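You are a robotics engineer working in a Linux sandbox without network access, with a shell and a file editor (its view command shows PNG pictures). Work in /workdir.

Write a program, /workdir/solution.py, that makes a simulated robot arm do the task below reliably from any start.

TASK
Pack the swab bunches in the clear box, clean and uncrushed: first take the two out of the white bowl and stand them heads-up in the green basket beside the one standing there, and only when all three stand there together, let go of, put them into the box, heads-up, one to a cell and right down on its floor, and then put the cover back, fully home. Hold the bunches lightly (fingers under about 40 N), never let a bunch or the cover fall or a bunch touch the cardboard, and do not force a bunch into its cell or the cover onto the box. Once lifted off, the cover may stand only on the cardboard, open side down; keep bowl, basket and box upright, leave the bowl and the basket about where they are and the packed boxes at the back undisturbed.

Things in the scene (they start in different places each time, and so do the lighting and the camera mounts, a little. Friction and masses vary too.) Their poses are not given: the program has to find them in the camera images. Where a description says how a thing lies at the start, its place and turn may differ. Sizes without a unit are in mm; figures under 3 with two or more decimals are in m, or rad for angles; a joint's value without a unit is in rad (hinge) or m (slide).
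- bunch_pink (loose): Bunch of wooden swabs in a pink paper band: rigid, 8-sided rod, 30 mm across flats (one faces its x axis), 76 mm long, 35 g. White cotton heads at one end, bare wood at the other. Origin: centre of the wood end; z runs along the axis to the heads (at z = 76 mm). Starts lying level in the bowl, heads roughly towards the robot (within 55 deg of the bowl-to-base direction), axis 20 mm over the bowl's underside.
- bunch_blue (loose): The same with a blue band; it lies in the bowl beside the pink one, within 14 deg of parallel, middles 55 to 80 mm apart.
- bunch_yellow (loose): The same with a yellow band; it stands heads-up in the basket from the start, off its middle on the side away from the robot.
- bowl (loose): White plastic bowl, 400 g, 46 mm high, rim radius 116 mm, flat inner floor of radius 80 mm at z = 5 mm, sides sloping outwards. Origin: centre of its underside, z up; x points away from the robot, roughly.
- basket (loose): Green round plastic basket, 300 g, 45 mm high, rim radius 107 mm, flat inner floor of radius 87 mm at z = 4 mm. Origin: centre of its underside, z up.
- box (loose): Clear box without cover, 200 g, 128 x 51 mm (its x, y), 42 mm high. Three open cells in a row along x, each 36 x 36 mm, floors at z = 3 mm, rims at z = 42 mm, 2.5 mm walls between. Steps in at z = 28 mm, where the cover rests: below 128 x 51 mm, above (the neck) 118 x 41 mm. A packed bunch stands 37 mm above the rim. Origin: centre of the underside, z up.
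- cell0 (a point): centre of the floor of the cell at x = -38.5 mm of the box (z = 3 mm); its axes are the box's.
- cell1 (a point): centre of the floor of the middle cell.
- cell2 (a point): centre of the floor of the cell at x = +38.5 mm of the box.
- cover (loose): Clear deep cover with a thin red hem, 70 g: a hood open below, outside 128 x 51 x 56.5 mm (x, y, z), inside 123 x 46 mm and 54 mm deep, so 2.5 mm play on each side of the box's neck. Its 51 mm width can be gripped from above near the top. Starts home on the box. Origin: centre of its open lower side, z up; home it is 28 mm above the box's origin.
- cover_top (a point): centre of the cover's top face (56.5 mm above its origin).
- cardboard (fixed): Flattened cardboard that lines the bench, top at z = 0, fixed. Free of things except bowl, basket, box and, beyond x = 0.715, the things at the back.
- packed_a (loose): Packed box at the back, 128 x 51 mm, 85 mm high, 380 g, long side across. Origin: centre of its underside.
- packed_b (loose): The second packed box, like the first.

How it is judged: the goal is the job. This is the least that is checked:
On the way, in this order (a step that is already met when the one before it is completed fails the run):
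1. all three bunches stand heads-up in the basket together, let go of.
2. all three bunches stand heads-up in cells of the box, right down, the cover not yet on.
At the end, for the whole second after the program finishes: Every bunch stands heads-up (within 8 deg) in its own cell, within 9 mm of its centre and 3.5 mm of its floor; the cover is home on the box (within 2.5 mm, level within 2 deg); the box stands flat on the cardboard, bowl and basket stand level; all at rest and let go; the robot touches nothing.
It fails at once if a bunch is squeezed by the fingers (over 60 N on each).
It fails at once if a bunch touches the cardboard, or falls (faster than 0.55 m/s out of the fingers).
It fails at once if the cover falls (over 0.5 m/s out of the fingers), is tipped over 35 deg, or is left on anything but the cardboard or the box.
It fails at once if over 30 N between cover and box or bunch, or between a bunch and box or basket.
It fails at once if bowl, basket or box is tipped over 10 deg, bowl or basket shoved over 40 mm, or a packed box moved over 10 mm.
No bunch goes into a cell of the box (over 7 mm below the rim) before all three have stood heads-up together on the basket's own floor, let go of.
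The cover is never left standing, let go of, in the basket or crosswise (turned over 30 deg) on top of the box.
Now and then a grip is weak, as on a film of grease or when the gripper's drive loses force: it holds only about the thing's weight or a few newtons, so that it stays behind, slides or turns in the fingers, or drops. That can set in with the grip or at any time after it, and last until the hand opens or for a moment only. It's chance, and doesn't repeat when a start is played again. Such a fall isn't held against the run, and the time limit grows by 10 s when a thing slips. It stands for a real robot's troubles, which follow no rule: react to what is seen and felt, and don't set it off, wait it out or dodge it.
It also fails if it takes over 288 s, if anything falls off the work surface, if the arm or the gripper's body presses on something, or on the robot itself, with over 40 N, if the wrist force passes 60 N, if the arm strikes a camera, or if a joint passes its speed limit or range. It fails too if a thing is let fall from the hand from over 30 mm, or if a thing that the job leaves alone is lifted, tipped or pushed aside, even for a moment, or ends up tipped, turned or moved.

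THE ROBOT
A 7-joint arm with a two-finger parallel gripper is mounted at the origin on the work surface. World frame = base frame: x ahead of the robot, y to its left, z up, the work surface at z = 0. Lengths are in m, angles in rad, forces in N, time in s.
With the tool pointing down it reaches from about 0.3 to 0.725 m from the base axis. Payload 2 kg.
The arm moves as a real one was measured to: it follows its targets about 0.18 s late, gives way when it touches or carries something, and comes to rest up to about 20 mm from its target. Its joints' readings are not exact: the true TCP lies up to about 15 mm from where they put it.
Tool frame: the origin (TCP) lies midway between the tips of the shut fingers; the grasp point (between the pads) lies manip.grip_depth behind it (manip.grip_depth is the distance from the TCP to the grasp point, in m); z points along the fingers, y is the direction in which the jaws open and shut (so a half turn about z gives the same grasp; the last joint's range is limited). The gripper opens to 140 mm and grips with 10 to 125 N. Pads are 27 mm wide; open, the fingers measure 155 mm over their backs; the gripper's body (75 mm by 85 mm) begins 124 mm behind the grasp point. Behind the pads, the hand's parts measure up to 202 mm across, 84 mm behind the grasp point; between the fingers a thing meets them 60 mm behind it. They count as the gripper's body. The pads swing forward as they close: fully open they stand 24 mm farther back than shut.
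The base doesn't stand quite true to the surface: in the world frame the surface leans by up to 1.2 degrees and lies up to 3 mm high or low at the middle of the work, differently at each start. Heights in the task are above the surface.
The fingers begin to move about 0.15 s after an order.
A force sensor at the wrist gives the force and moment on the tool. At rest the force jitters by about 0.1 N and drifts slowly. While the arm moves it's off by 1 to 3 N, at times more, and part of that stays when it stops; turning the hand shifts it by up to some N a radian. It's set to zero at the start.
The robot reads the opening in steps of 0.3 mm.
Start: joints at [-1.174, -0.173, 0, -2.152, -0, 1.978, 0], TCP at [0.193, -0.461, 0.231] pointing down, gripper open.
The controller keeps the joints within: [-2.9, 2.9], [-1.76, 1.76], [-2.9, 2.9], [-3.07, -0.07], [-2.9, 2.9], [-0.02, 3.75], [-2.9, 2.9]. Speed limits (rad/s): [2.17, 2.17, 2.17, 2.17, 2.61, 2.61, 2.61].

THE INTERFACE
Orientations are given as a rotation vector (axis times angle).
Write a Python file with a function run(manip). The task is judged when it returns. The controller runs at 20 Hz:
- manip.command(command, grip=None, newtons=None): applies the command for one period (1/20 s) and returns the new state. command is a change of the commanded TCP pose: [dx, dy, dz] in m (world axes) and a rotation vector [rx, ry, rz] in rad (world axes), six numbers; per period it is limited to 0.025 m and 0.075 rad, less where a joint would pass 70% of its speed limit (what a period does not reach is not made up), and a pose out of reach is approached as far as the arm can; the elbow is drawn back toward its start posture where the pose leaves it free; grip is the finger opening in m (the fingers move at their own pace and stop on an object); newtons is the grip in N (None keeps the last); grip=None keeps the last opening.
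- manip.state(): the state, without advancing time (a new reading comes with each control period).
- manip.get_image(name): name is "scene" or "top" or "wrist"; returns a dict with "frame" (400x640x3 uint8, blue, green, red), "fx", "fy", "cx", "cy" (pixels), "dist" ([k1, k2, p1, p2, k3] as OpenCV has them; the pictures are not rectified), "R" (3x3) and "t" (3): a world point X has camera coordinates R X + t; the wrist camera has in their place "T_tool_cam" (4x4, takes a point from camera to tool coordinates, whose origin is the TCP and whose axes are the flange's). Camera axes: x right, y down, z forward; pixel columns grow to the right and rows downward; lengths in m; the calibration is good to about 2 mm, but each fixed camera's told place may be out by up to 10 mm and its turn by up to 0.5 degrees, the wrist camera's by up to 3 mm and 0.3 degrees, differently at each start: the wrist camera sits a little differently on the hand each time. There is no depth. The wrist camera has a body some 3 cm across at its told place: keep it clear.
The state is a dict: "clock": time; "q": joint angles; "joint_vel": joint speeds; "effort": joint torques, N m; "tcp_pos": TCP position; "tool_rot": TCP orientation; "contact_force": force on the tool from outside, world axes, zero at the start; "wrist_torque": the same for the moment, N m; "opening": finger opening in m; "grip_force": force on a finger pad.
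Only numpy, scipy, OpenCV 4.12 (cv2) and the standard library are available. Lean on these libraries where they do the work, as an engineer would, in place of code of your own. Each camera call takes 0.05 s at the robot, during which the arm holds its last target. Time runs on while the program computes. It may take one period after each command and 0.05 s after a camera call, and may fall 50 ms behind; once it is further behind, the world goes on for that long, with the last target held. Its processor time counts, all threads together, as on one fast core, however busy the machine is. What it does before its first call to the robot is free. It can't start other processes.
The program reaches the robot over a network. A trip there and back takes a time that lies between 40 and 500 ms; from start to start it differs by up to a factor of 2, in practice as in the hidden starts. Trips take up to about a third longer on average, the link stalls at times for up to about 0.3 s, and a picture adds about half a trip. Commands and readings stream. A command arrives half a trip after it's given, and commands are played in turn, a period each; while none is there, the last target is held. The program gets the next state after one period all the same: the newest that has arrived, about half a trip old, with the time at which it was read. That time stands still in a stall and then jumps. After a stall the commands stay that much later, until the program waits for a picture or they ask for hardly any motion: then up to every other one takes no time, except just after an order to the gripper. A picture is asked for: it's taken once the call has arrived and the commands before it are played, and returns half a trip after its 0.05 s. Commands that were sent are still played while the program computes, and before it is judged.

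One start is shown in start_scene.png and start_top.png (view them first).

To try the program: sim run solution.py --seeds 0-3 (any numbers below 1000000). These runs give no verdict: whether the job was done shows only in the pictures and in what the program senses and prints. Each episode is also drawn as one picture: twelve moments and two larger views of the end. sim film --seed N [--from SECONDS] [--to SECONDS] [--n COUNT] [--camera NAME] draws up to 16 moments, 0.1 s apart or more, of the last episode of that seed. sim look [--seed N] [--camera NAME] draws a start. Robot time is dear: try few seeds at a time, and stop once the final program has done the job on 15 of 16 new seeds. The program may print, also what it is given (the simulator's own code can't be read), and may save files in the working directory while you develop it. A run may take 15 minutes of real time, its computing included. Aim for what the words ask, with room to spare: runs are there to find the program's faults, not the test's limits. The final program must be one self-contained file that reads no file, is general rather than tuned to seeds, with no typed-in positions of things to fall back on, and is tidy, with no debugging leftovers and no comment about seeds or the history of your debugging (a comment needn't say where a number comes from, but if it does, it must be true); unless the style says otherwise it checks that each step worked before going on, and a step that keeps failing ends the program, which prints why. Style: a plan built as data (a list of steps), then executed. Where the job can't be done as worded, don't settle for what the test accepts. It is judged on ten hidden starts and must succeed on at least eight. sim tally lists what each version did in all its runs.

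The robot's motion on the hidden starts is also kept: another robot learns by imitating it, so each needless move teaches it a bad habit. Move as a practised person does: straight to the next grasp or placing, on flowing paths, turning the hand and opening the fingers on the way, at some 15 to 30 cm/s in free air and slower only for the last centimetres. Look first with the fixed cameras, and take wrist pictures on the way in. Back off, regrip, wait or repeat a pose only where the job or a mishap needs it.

```bash
cd /workdir; ls -la; sim --help; nproc; python3 -c "import cv2,scipy,numpy;print(cv2.__version__,scipy.__version__,numpy.__version__)"
```

View /workdir/start_scene.png

View /workdir/start_top.png

```text
total 624
drwxr-xr-x  3 agent agent   4096 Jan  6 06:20 .
drwxr-xr-x 23 root  root    4096 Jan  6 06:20 ..
drwxr-xr-x  2 agent agent   4096 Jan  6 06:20 pics
-rw-r--r--  1 agent agent 330685 Jan  1  1970 start_scene.png
-rw-r--r--  1 agent agent 294889 Jan  1  1970 start_top.png
usage: sim [-h] {run,look,film,tally} ...

positional arguments:
  {run,look,film,tally}

options:
  -h, --help            show this help message and exit
4
4.12.0 1.16.1 2.3.5
```

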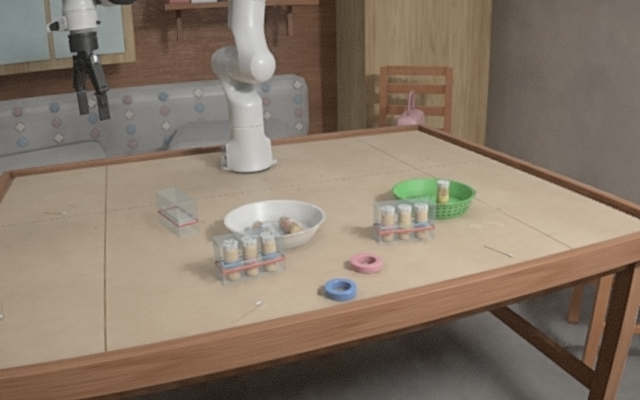

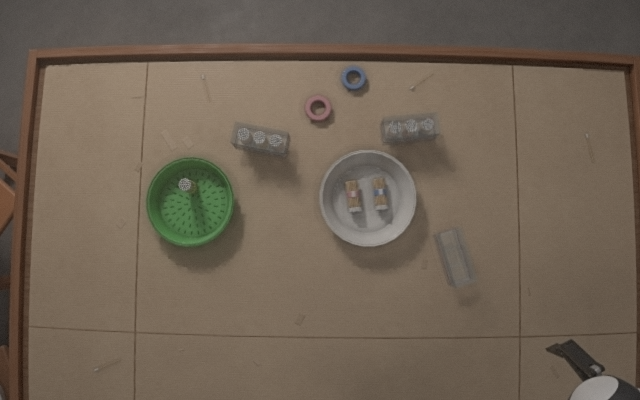

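```bash
cd /workdir; for c in run look film tally; do sim $c --help; done; ls pics; for s in 1 2 3 4 5 6; do sim look --seed $s --camera top; done; sim look --seed 1 --camera wrist; ls pics
```

```text
usage: sim run [-h] [--seeds SEEDS] [--film] program

positional arguments:
  program

options:
  -h, --help     show this help message and exit
  --seeds SEEDS
  --film
usage: sim look [-h] [--seed SEED] [--camera CAMERA]

options:
  -h, --help       show this help message and exit
  --seed SEED
  --camera CAMERA
usage: sim film [-h] [--seed SEED] [--from START] [--to STOP] [--n N]
                [--camera CAMERA]

options:
  -h, --help       show this help message and exit
  --seed SEED
  --from START
  --to STOP
  --n N
  --camera CAMERA
usage: sim tally [-h] [program]

positional arguments:
  program

options:
  -h, --help  show this help message and exit
picture: /workdir/pics/look_1.png
picture: /workdir/pics/look_2.png
picture: /workdir/pics/look_3.png
picture: /workdir/pics/look_4.png
picture: /workdir/pics/look_5.png
picture: /workdir/pics/look_6.png
picture: /workdir/pics/look_7.png
look_1.png
look_2.png
look_3.png
look_4.png
look_5.png
look_6.png
look_7.png
```

```bash
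cd /workdir; python3 -c "
import cv2,numpy as np
im=[cv2.imread(f'pics/look_{i}.png') for i in range(1,8)]
print([i.shape for i in im])
cv2.imwrite('pics/m.png',np.vstack([np.hstack(im[0:2]),np.hstack(im[2:4]),np.hstack(im[4:6])]))"
```

View /workdir/pics/m.png

View /workdir/pics/look_7.png

```text
[(400, 640, 3), (400, 640, 3), (400, 640, 3), (400, 640, 3), (400, 640, 3), (400, 640, 3), (400, 640, 3)]
```

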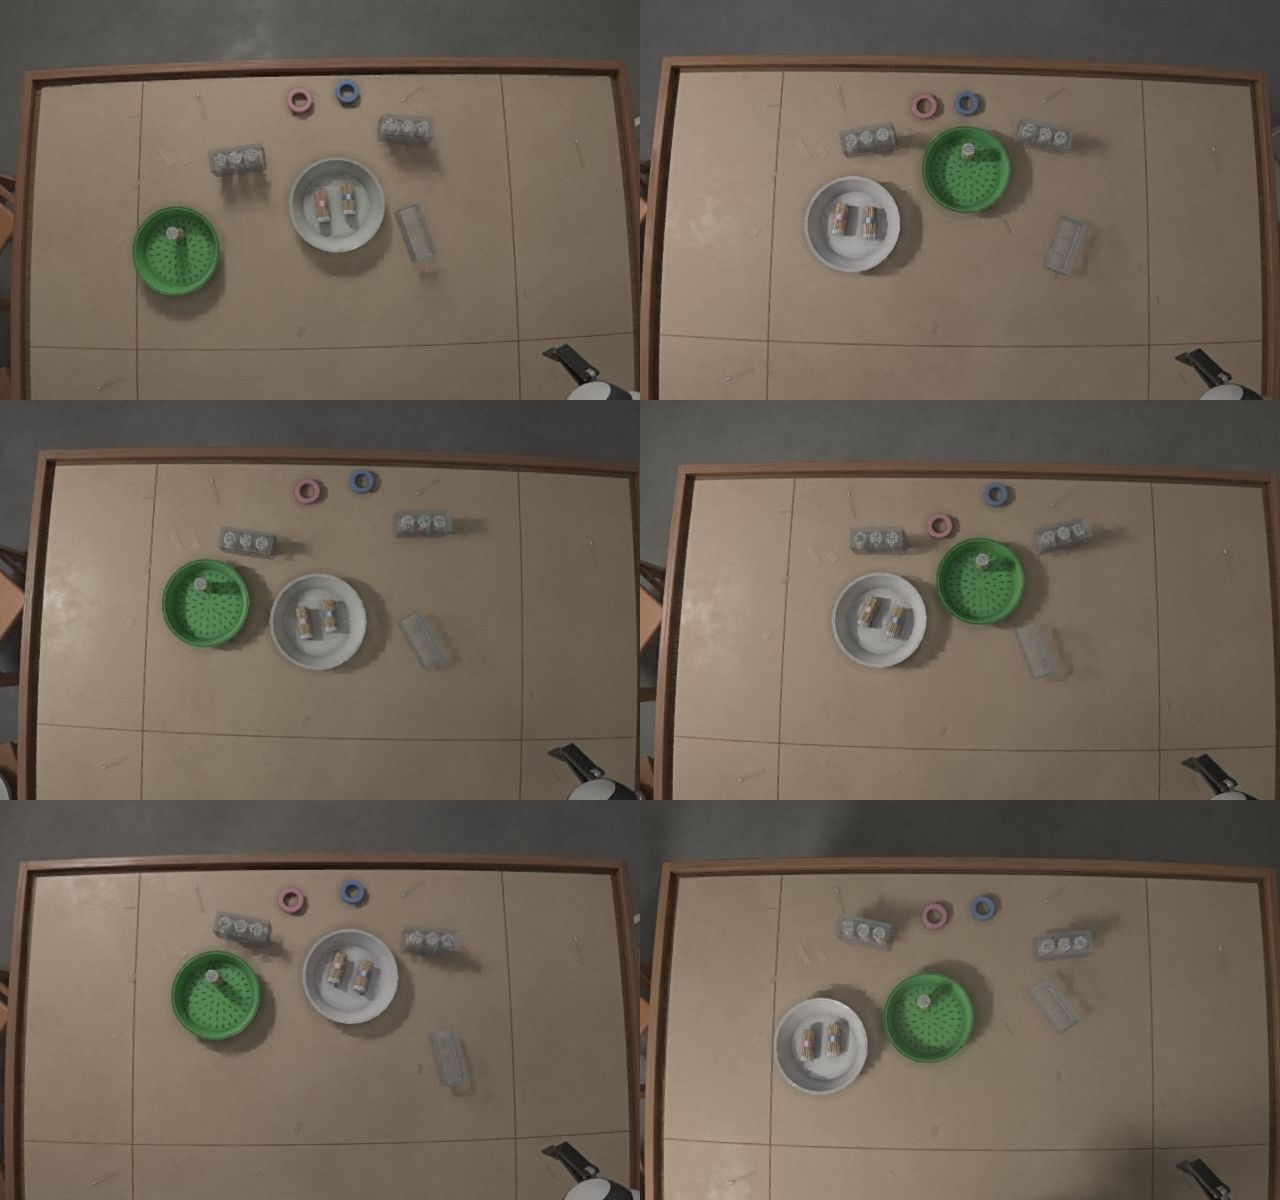

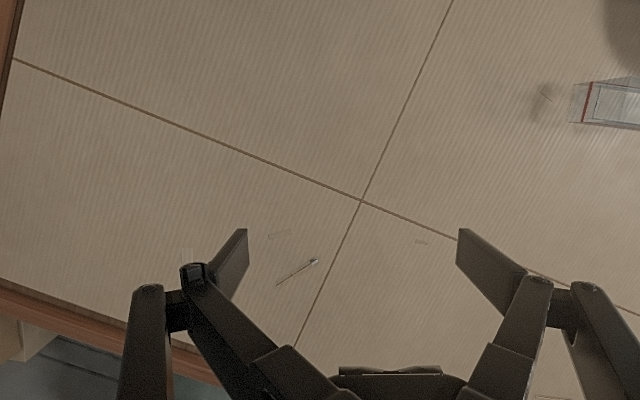

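```bash
cd /workdir; mkdir -p d; cat > p0.py <<'E'
import numpy as np,pickle,time,os
def run(m):
    s=m.state()
    im={n:m.get_image(n) for n in('scene','top','wrist')}
    k=len([f for f in os.listdir('d') if f.startswith('s')])
    pickle.dump((s,im),open(f'd/s{time.time():.3f}.pkl','wb'))
    print(s,m.grip_depth,[a for a in dir(m) if a[0]!='_'])
    for n in im: print(n,{k:v for k,v in im[n].items() if k!='frame'})
    print(m.state()['clock'])
E
time sim run p0.py --seeds 0-1; ls d pics
```

```text
seed 0: ran (1.77 s)
  peaks (forces smoothed over 0.04 s; joint_speed as a share of its limit): {'wrist_N': 0.06, 'joint_speed': 0.0}
  printed:
    {'clock': 0.0, 'q': array([-1.17401512e+00, -1.73165507e-01,  5.30503497e-05, -2.15596846e+00,
           -1.78204417e-08,  1.97821872e+00,  5.21181296e-05]), 'joint_vel': array([-1.12348071e-03, -4.05755662e-04, -1.06599033e-03, -3.95735592e-05,
            5.15936168e-04,  1.14814676e-03, -1.78333159e-04]), 'effort': array([ -0.11513744, -25.57621144,  -0.32351377,  24.5384153 ,
             0.65597065,   2.7260812 ,   0.05264666]), 'tcp_pos': array([ 0.19251975, -0.45940486,  0.2290471 ]), 'tool_rot': array([-2.61358361,  1.73863486,  0.00599882]), 'contact_force': array([0., 0., 0.]), 'wrist_torque': array([-0.00170309, -0.00110162, -0.00256172]), 'grip_force': 0.0, 'opening': 0.140013} 0.0188 ['IKError', 'command', 'get_image', 'grip_depth', 'state']
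    scene {'fx': 541.9531693413669, 'fy': 541.9531693413669, 'cx': 324.214697663248, 'cy': 191.89807044138644, 'dist': array([-0.17405026,  0.        ,  0.        ,  0.        ,  0.        ]), 'R': array([[ 0.36121235,  0.93233264,  0.01677733],
           [ 0.34134755, -0.11546174, -0.93281854],
           [-0.86776004,  0.34267248, -0.35995567]]), 't': array([-0.25023133, -0.12301459,  1.78018009])}
    top {'fx': 497.3080356487874, 'fy': 497.3080356487874, 'cx': 320.1108882035937, 'cy': 195.4354706761833, 'dist': array([-0.13282701,  0.        ,  0.        ,  0.        ,  0.        ]), 'R': array([[-0.01018084, -0.99990366, -0.0094354 ],
           [-0.99296598,  0.01122243, -0.11786698],
           [ 0.11796151,  0.00816904, -0.99298457]]), 't': array([0.02688637, 0.61625428, 1.15020653])}
    wrist {'fx': 317.1174045140874, 'fy': 317.1174045140874, 'cx': 323.2725751872945, 'cy': 199.49450128287546, 'dist': array([-0.03146414,  0.        ,  0.        ,  0.        ,  0.        ]), 'T_tool_cam': array([[-1.00467127e-04,  9.70756794e-01,  2.40065066e-01,
            -8.01552790e-02],
           [-9.99999882e-01,  1.68087126e-05, -4.86469312e-04,
             2.14912258e-02],
           [-4.76278575e-04, -2.40065086e-01,  9.70756678e-01,
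            -2.22338995e-01],
           [ 0.00000000e+00,  0.00000000e+00,  0.00000000e+00,
             1.00000000e+00]])}
    0.4333
seed 1: ran (1.8 s)
  peaks (forces smoothed over 0.04 s; joint_speed as a share of its limit): {'wrist_N': 0.06, 'joint_speed': 0.0}
  printed:
    {'clock': 0.0, 'q': array([-1.17399446e+00, -1.73147022e-01,  6.24226835e-06, -2.15601172e+00,
            9.27796390e-06,  1.97830483e+00, -1.40018064e-05]), 'joint_vel': array([-8.05725261e-04,  3.14359584e-05,  1.06544174e-03,  1.13960050e-03,
            5.96063936e-04,  7.18191795e-04,  2.97976353e-04]), 'effort': array([  0.39876032, -25.70977418,   0.2799607 ,  24.52016649,
             0.68221585,   2.71608581,   0.05068371]), 'tcp_pos': array([ 0.19251506, -0.45941739,  0.22902494]), 'tool_rot': array([-2.61361543,  1.7385863 ,  0.00595237]), 'contact_force': array([0., 0., 0.]), 'wrist_torque': array([ 0.00252793, -0.00578379,  0.00171119]), 'grip_force': 0.0, 'opening': 0.140013} 0.0188 ['IKError', 'command', 'get_image', 'grip_depth', 'state']
    scene {'fx': 541.9531693413669, 'fy': 541.9531693413669, 'cx': 324.214697663248, 'cy': 191.89807044138644, 'dist': array([-0.17405026,  0.        ,  0.        ,  0.        ,  0.        ]), 'R': array([[ 0.37831321,  0.92567608,  0.00170617],
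           [ 0.30393409, -0.12247298, -0.94478804],
           [-0.87435873,  0.35794436, -0.32767766]]), 't': array([-0.26339443, -0.11529508,  1.77866486])}
    top {'fx': 497.3080356487874, 'fy': 497.3080356487874, 'cx': 320.1108882035937, 'cy': 195.4354706761833, 'dist': array([-0.13282701,  0.        ,  0.        ,  0.        ,  0.        ]), 'R': array([[-0.02030123, -0.99978845, -0.00330528],
           [-0.99368033,  0.02054202, -0.11035141],
           [ 0.11039596,  0.00104412, -0.99388714]]), 't': array([0.05088673, 0.60549158, 1.17336355])}
    wrist {'fx': 317.1174045140874, 'fy': 317.1174045140874, 'cx': 323.2725751872945, 'cy': 199.49450128287546, 'dist': array([-0.03146414,  0.        ,  0.        ,  0.        ,  0.        ]), 'T_tool_cam': array([[-1.00467127e-04,  9.70756794e-01,  2.40065066e-01,
            -8.01557536e-02],
           [-9.99999882e-01,  1.68087126e-05, -4.86469312e-04,
             2.14958155e-02],
           [-4.76278575e-04, -2.40065086e-01,  9.70756678e-01,
            -2.22338298e-01],
           [ 0.00000000e+00,  0.00000000e+00,  0.00000000e+00,
             1.00000000e+00]])}
    0.4583
2 run
d:
s1799216512.614.pkl
s1799216513.381.pkl

pics:
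look_1.png
look_2.png
look_3.png
look_4.png
look_5.png
look_6.png
look_7.png
m.png

real	0m5.331s
user	0m0.026s
sys	0m0.007s
```

```bash
cd /workdir; cat > kin.py <<'E'
import numpy as np,pickle,glob,cv2
from scipy.spatial.transform import Rotation as Ro
DH=[(0,.333,0),(0,0,-np.pi/2),(0,.316,np.pi/2),(.0825,0,np.pi/2),(-.0825,.384,-np.pi/2),(0,0,np.pi/2),(.088,0,np.pi/2)]
def fk(q):
    T=np.eye(4)
    for (a,d,al),t in zip(DH,q):
        c,s,ca,sa=np.cos(t),np.sin(t),np.cos(al),np.sin(al)
        T=T@np.array([[c,-s,0,a],[s*ca,c*ca,-sa,-d*sa],[s*sa,c*sa,ca,d*ca],[0,0,0,1]])
    return T
if __name__=='__main__':
  for f in sorted(glob.glob('d/s*.pkl')):
    s,im=pickle.load(open(f,'rb'))
    T=np.eye(4);T[:3,:3]=Ro.from_rotvec(s['tool_rot']).as_matrix();T[:3,3]=s['tcp_pos']
    print(np.round(np.linalg.inv(fk(s['q']))@T,5))
  s,im=pickle.load(open(sorted(glob.glob('d/s*.pkl'))[0],'rb'))
  c=im['top'];K=np.array([[c['fx'],0,c['cx']],[0,c['fy'],c['cy']],[0,0,1]])
  for uv,z in [((368,198),.046),((190,201),.045),((455,257),.085),((353,196),.03),((379,193),.03),((186,185),.08),((452,232),.085),((462,283),.085)]:
    n=cv2.undistortPoints(np.array([[uv]],float),K,c['dist']).ravel();d=c['R'].T@np.r_[n,1];o=-c['R'].T@c['t']
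    print(uv,o+d*(z-o[2])/d[2])
  print(o,-im['scene']['R'].T@im['scene']['t'])
  cv2.imwrite('pics/m.png',np.vstack([cv2.resize(im['top']['frame'][100:300,130:500],None,fx=4,fy=4,interpolation=cv2.INTER_CUBIC),cv2.resize(im['scene']['frame'][160:300,130:500],None,fx=4,fy=4,interpolation=cv2.INTER_CUBIC)]))
E
python3 kin.py
```

View /workdir/pics/m.png

```text
[[ 1.       0.      -0.       0.     ]
 [-0.       1.      -0.      -0.     ]
 [-0.       0.       1.       0.35087]
 [ 0.       0.       0.       1.     ]]
[[ 1.       0.       0.       0.     ]
 [-0.       1.      -0.      -0.     ]
 [-0.       0.       1.       0.35087]
 [ 0.       0.       0.       1.     ]]
(368, 198) [ 0.59645244 -0.07645419  0.046     ]
(190, 201) [0.59808577 0.35425714 0.045     ]
(455, 257) [ 0.45074046 -0.27115071  0.085     ]
(353, 196) [ 0.60376844 -0.04155793  0.03      ]
(379, 193) [ 0.60981326 -0.10525648  0.03      ]
(186, 185) [0.63262327 0.35491457 0.08      ]
(452, 232) [ 0.5088092  -0.26653183  0.085     ]
(462, 283) [ 0.39033832 -0.28531328  0.085     ]
[0.47316354 0.03721282 1.23317598] [ 1.68987884 -0.40696566  0.47434873]
```

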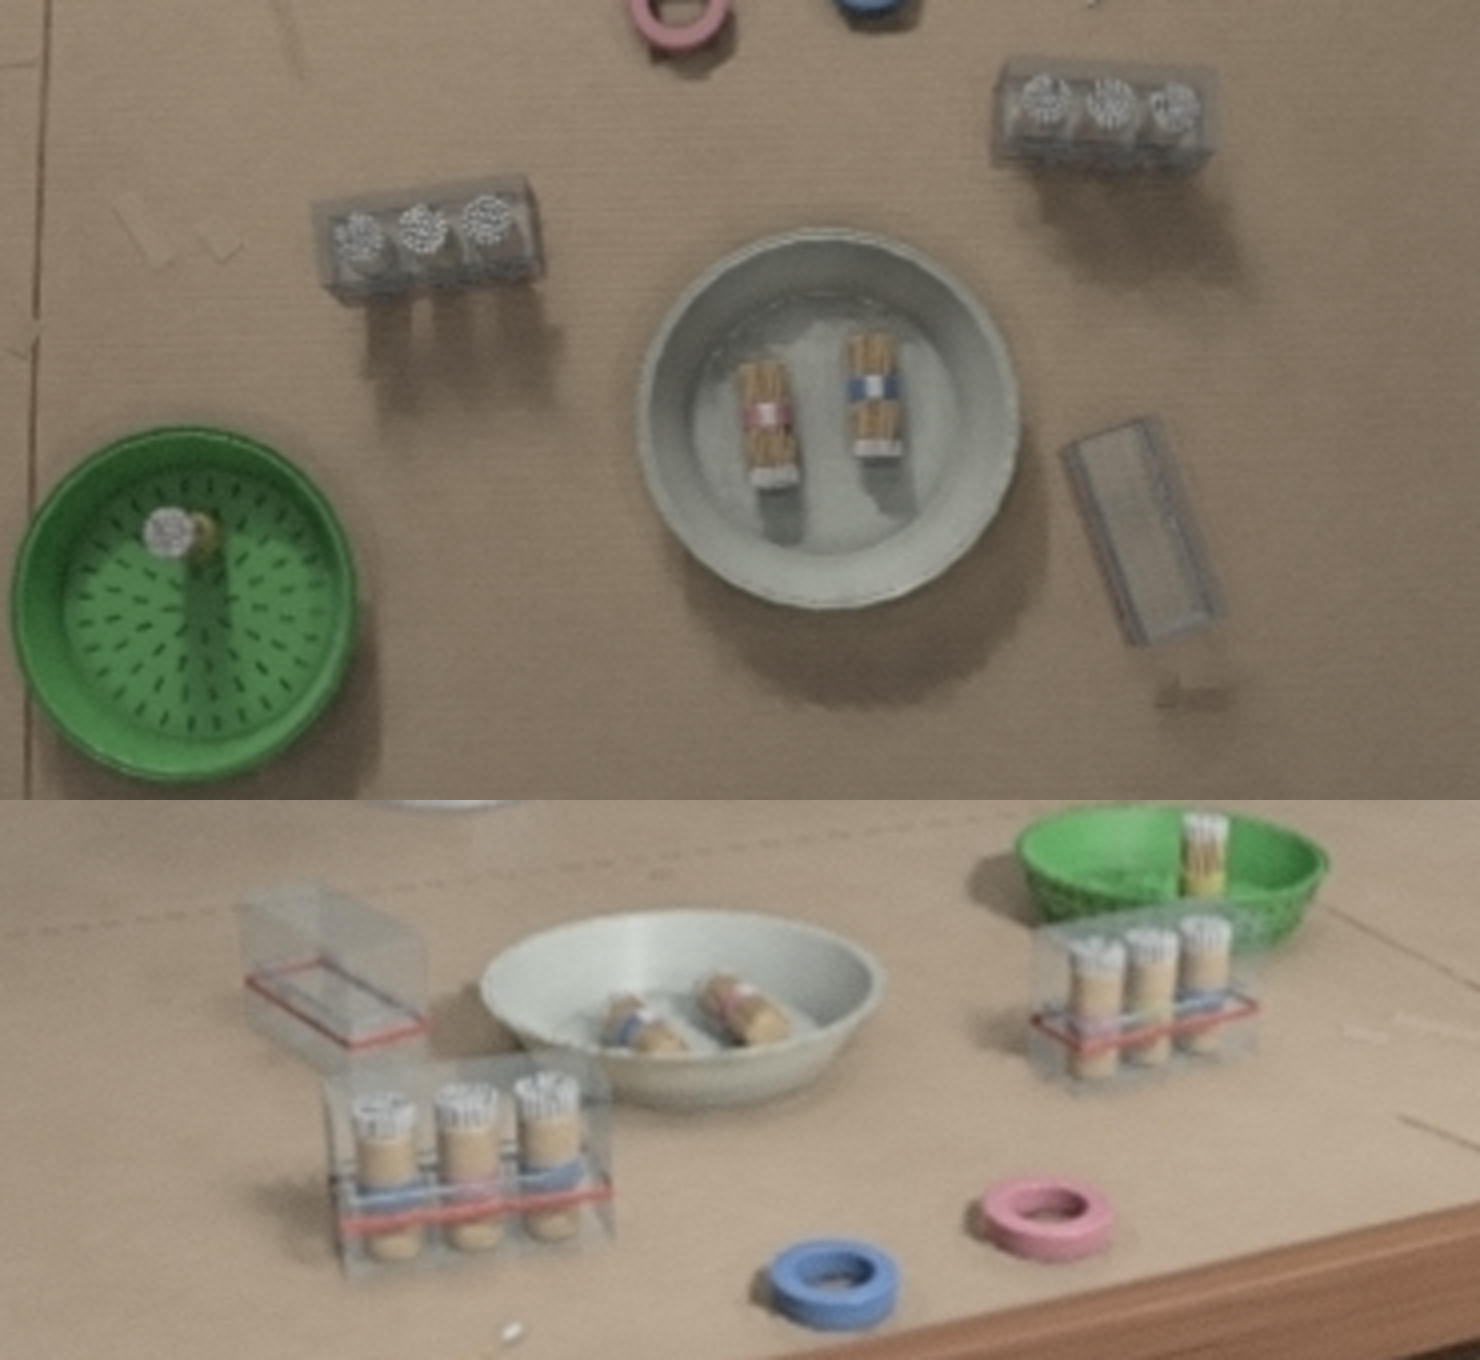

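```bash
cd /workdir; cat > p1.py <<'E'
import numpy as np,pickle,time,os
from scipy.spatial.transform import Rotation as Ro
def down(yaw,tilt=0):
    return Ro.from_euler('z',yaw)*Ro.from_euler('y',-tilt)*Ro.from_euler('x',np.pi)
def run(m):
    s=m.state(); log=[]; ims=[]
    P=[s['tcp_pos'].copy(),Ro.from_rotvec(s['tool_rot'])]
    def cmd(p,R,g=None):
        s=m.command(np.r_[p-P[0],(R*P[1].inv()).as_rotvec()],grip=g);P[0]=p.copy();P[1]=R
        log.append((p.copy(),R.as_rotvec(),s,time.time()))
    def go(p,R,T,hold=1.0,g=None):
        p=np.array(p,float);p0,R0=P;rv=(R*R0.inv()).as_rotvec();n=int(T*20)
        for i in range(1,n+1):
            u=i/n;u=u**3*(10-15*u+6*u*u)
            cmd(p0+(p-p0)*u,Ro.from_rotvec(rv*u)*R0,g)
        for i in range(int(hold*20)):cmd(p,R)
    def pic(names=('wrist',)):
        for n in names:
            a=m.state();im=m.get_image(n);b=m.state();ims.append((n,im,a,b))
        print(len(ims),a['clock'],b['clock'],np.round((b['tcp_pos']-P[0])*1e3,1),np.round(np.degrees((Ro.from_rotvec(b['tool_rot'])*P[1].inv()).as_rotvec()),2),np.round(b['contact_force'],1),b['opening'])
    pic(('top','scene','wrist'))
    go([.45,-.25,.18],down(.3),2,g=.08);pic()
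    go([.45,-.25,.11],down(.3),1);pic()
    for d in ([.002,0,0],[.002,0,0],[.002,0,0],[-.002,0,0],[-.002,0,0],[-.002,0,0],[0,.003,0],[0,.003,0],[0,-.003,0],[0,-.003,0],[0,0,.003],[0,0,.003],[0,0,-.003],[0,0,-.003]):
        go(P[0]+d,P[1],.2,.7);pic()
    go([.55,-.07,.14],down(0,.8),2,g=.048);pic()
    go([.58,-.05,.08],down(0,.8),1);pic(('wrist','top','scene'))
    go([.55,.05,.18],down(0,.3),1.5,0)
    go([.6,.34,.18],down(.5),2);pic()
    go([.62,.345,.11],down(.5),1);pic(('wrist','top','scene'))
    go(P[0],P[1],.1,1.5,g=0);pic()
    go(P[0],P[1],.1,1.5,g=.03);pic()
    pickle.dump((log,ims),open('d/p1.pkl','wb'))
E
sim run p1.py --seeds 0; ls pics
```

```text
seed 0: ran (38.55 s, 0.06 s of it while the program computed)
  peaks (forces smoothed over 0.04 s; joint_speed as a share of its limit): {'wrist_N': 2.42, 'joint_speed': 0.71}
  printed:
    3 0.275 0.4333 [ 0. -0.  0.] [-0.  0.  0.] [-0.1  0.1 -0. ] 0.140013
    4 3.4333 3.6 [-6.5  3.6 -1.5] [ 0.37  0.47 -0.74] [-2.9 -1.4 -0.3] 0.080102
    5 5.6 5.7583 [-1.5  4.6 -1.1] [ 1.19  0.34 -0.7 ] [-2.6 -1.4 -0.2] 0.080102
    6 6.6583 6.825 [-2.7  5.1 -1. ] [ 1.16  0.29 -0.6 ] [-2.5 -1.3 -0.1] 0.080102
    7 7.725 7.8917 [-4.   5.7 -0.9] [ 1.13  0.24 -0.5 ] [-2.3 -1.4 -0.2] 0.080102
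    8 8.7917 8.9583 [-5.3  6.3 -0.8] [ 1.1   0.2  -0.41] [-2.4 -1.5  0.1] 0.080102
    9 9.8583 10.05 [-3.8  5.6 -0.8] [ 1.1   0.21 -0.5 ] [-2.6 -1.7 -0.2] 0.080102
    10 10.95 11.1083 [-2.1  4.8 -0.8] [ 1.1   0.2  -0.59] [-2.8 -1.3  0. ] 0.080102
    11 12.0083 12.1667 [-0.6  4.  -0.8] [ 1.1   0.2  -0.69] [-2.6 -1.3 -0.1] 0.080102
    12 13.0667 13.225 [ 0.6  3.1 -0.8] [ 1.1   0.2  -0.43] [-2.6 -1.6  0.1] 0.080102
    13 14.125 14.2833 [ 0.7  2.7 -1.6] [ 1.15  0.3  -0.17] [-2.6 -1.5 -0. ] 0.080102
    14 15.1833 15.3417 [-0.4  3.6 -1.6] [ 1.15  0.3  -0.43] [-2.7 -1.4 -0.2] 0.080102
    15 16.2417 16.4 [-1.4  4.8 -1.6] [ 1.15  0.3  -0.67] [-2.7 -1.3 -0.2] 0.080102
    16 17.3083 17.4667 [-1.4  4.8 -4.7] [ 1.15  0.3  -0.67] [-2.5 -1.4 -0. ] 0.080102
    17 18.3667 18.5333 [-0.3  4.2 -6.2] [ 1.06  0.14 -0.67] [-2.4 -1.3  0. ] 0.080102
    18 19.4333 19.5917 [-0.3  4.1 -3.2] [ 1.06  0.14 -0.67] [-2.6 -1.2 -0.1] 0.080102
    19 20.4917 20.65 [-0.3  4.2 -0.2] [ 1.06  0.14 -0.67] [-2.4 -1.1  0.1] 0.080102
    20 23.65 23.8167 [-14.  -23.6  -3.6] [-1.62  5.04  2.34] [-1.7 -0.9 -1.3] 0.047995
    23 26.1333 26.2917 [-15.8 -21.8  -5.4] [-0.77  5.52  2.02] [-1.8 -0.8 -1.3] 0.047995
    24 30.7917 31.15 [ 11.7 -93.6 -60. ] [  7.01 -11.33   1.84] [-2.7 -1.9 -0.1] 0.047995
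    27 33.4667 33.625 [  5.3 -96.5 -59.6] [ 6.34 -9.91  1.57] [-3.  -1.5 -0.1] 0.047995
    28 35.225 35.3917 [  5.8 -93.5 -59.3] [ 6.65 -9.97  1.31] [-3.6 -1.5  1.1] 0.001986
    29 36.9917 37.1583 [  6.7 -96.  -59.7] [  6.41 -10.04   1.56] [-2.8 -1.8  0.1] 0.030121000000000002
seed 0 drawn, picture: /workdir/pics/film_3_0.png
1 run
film_3_0.png
look_1.png
look_2.png
look_3.png
look_4.png
look_5.png
look_6.png
look_7.png
m.png
```

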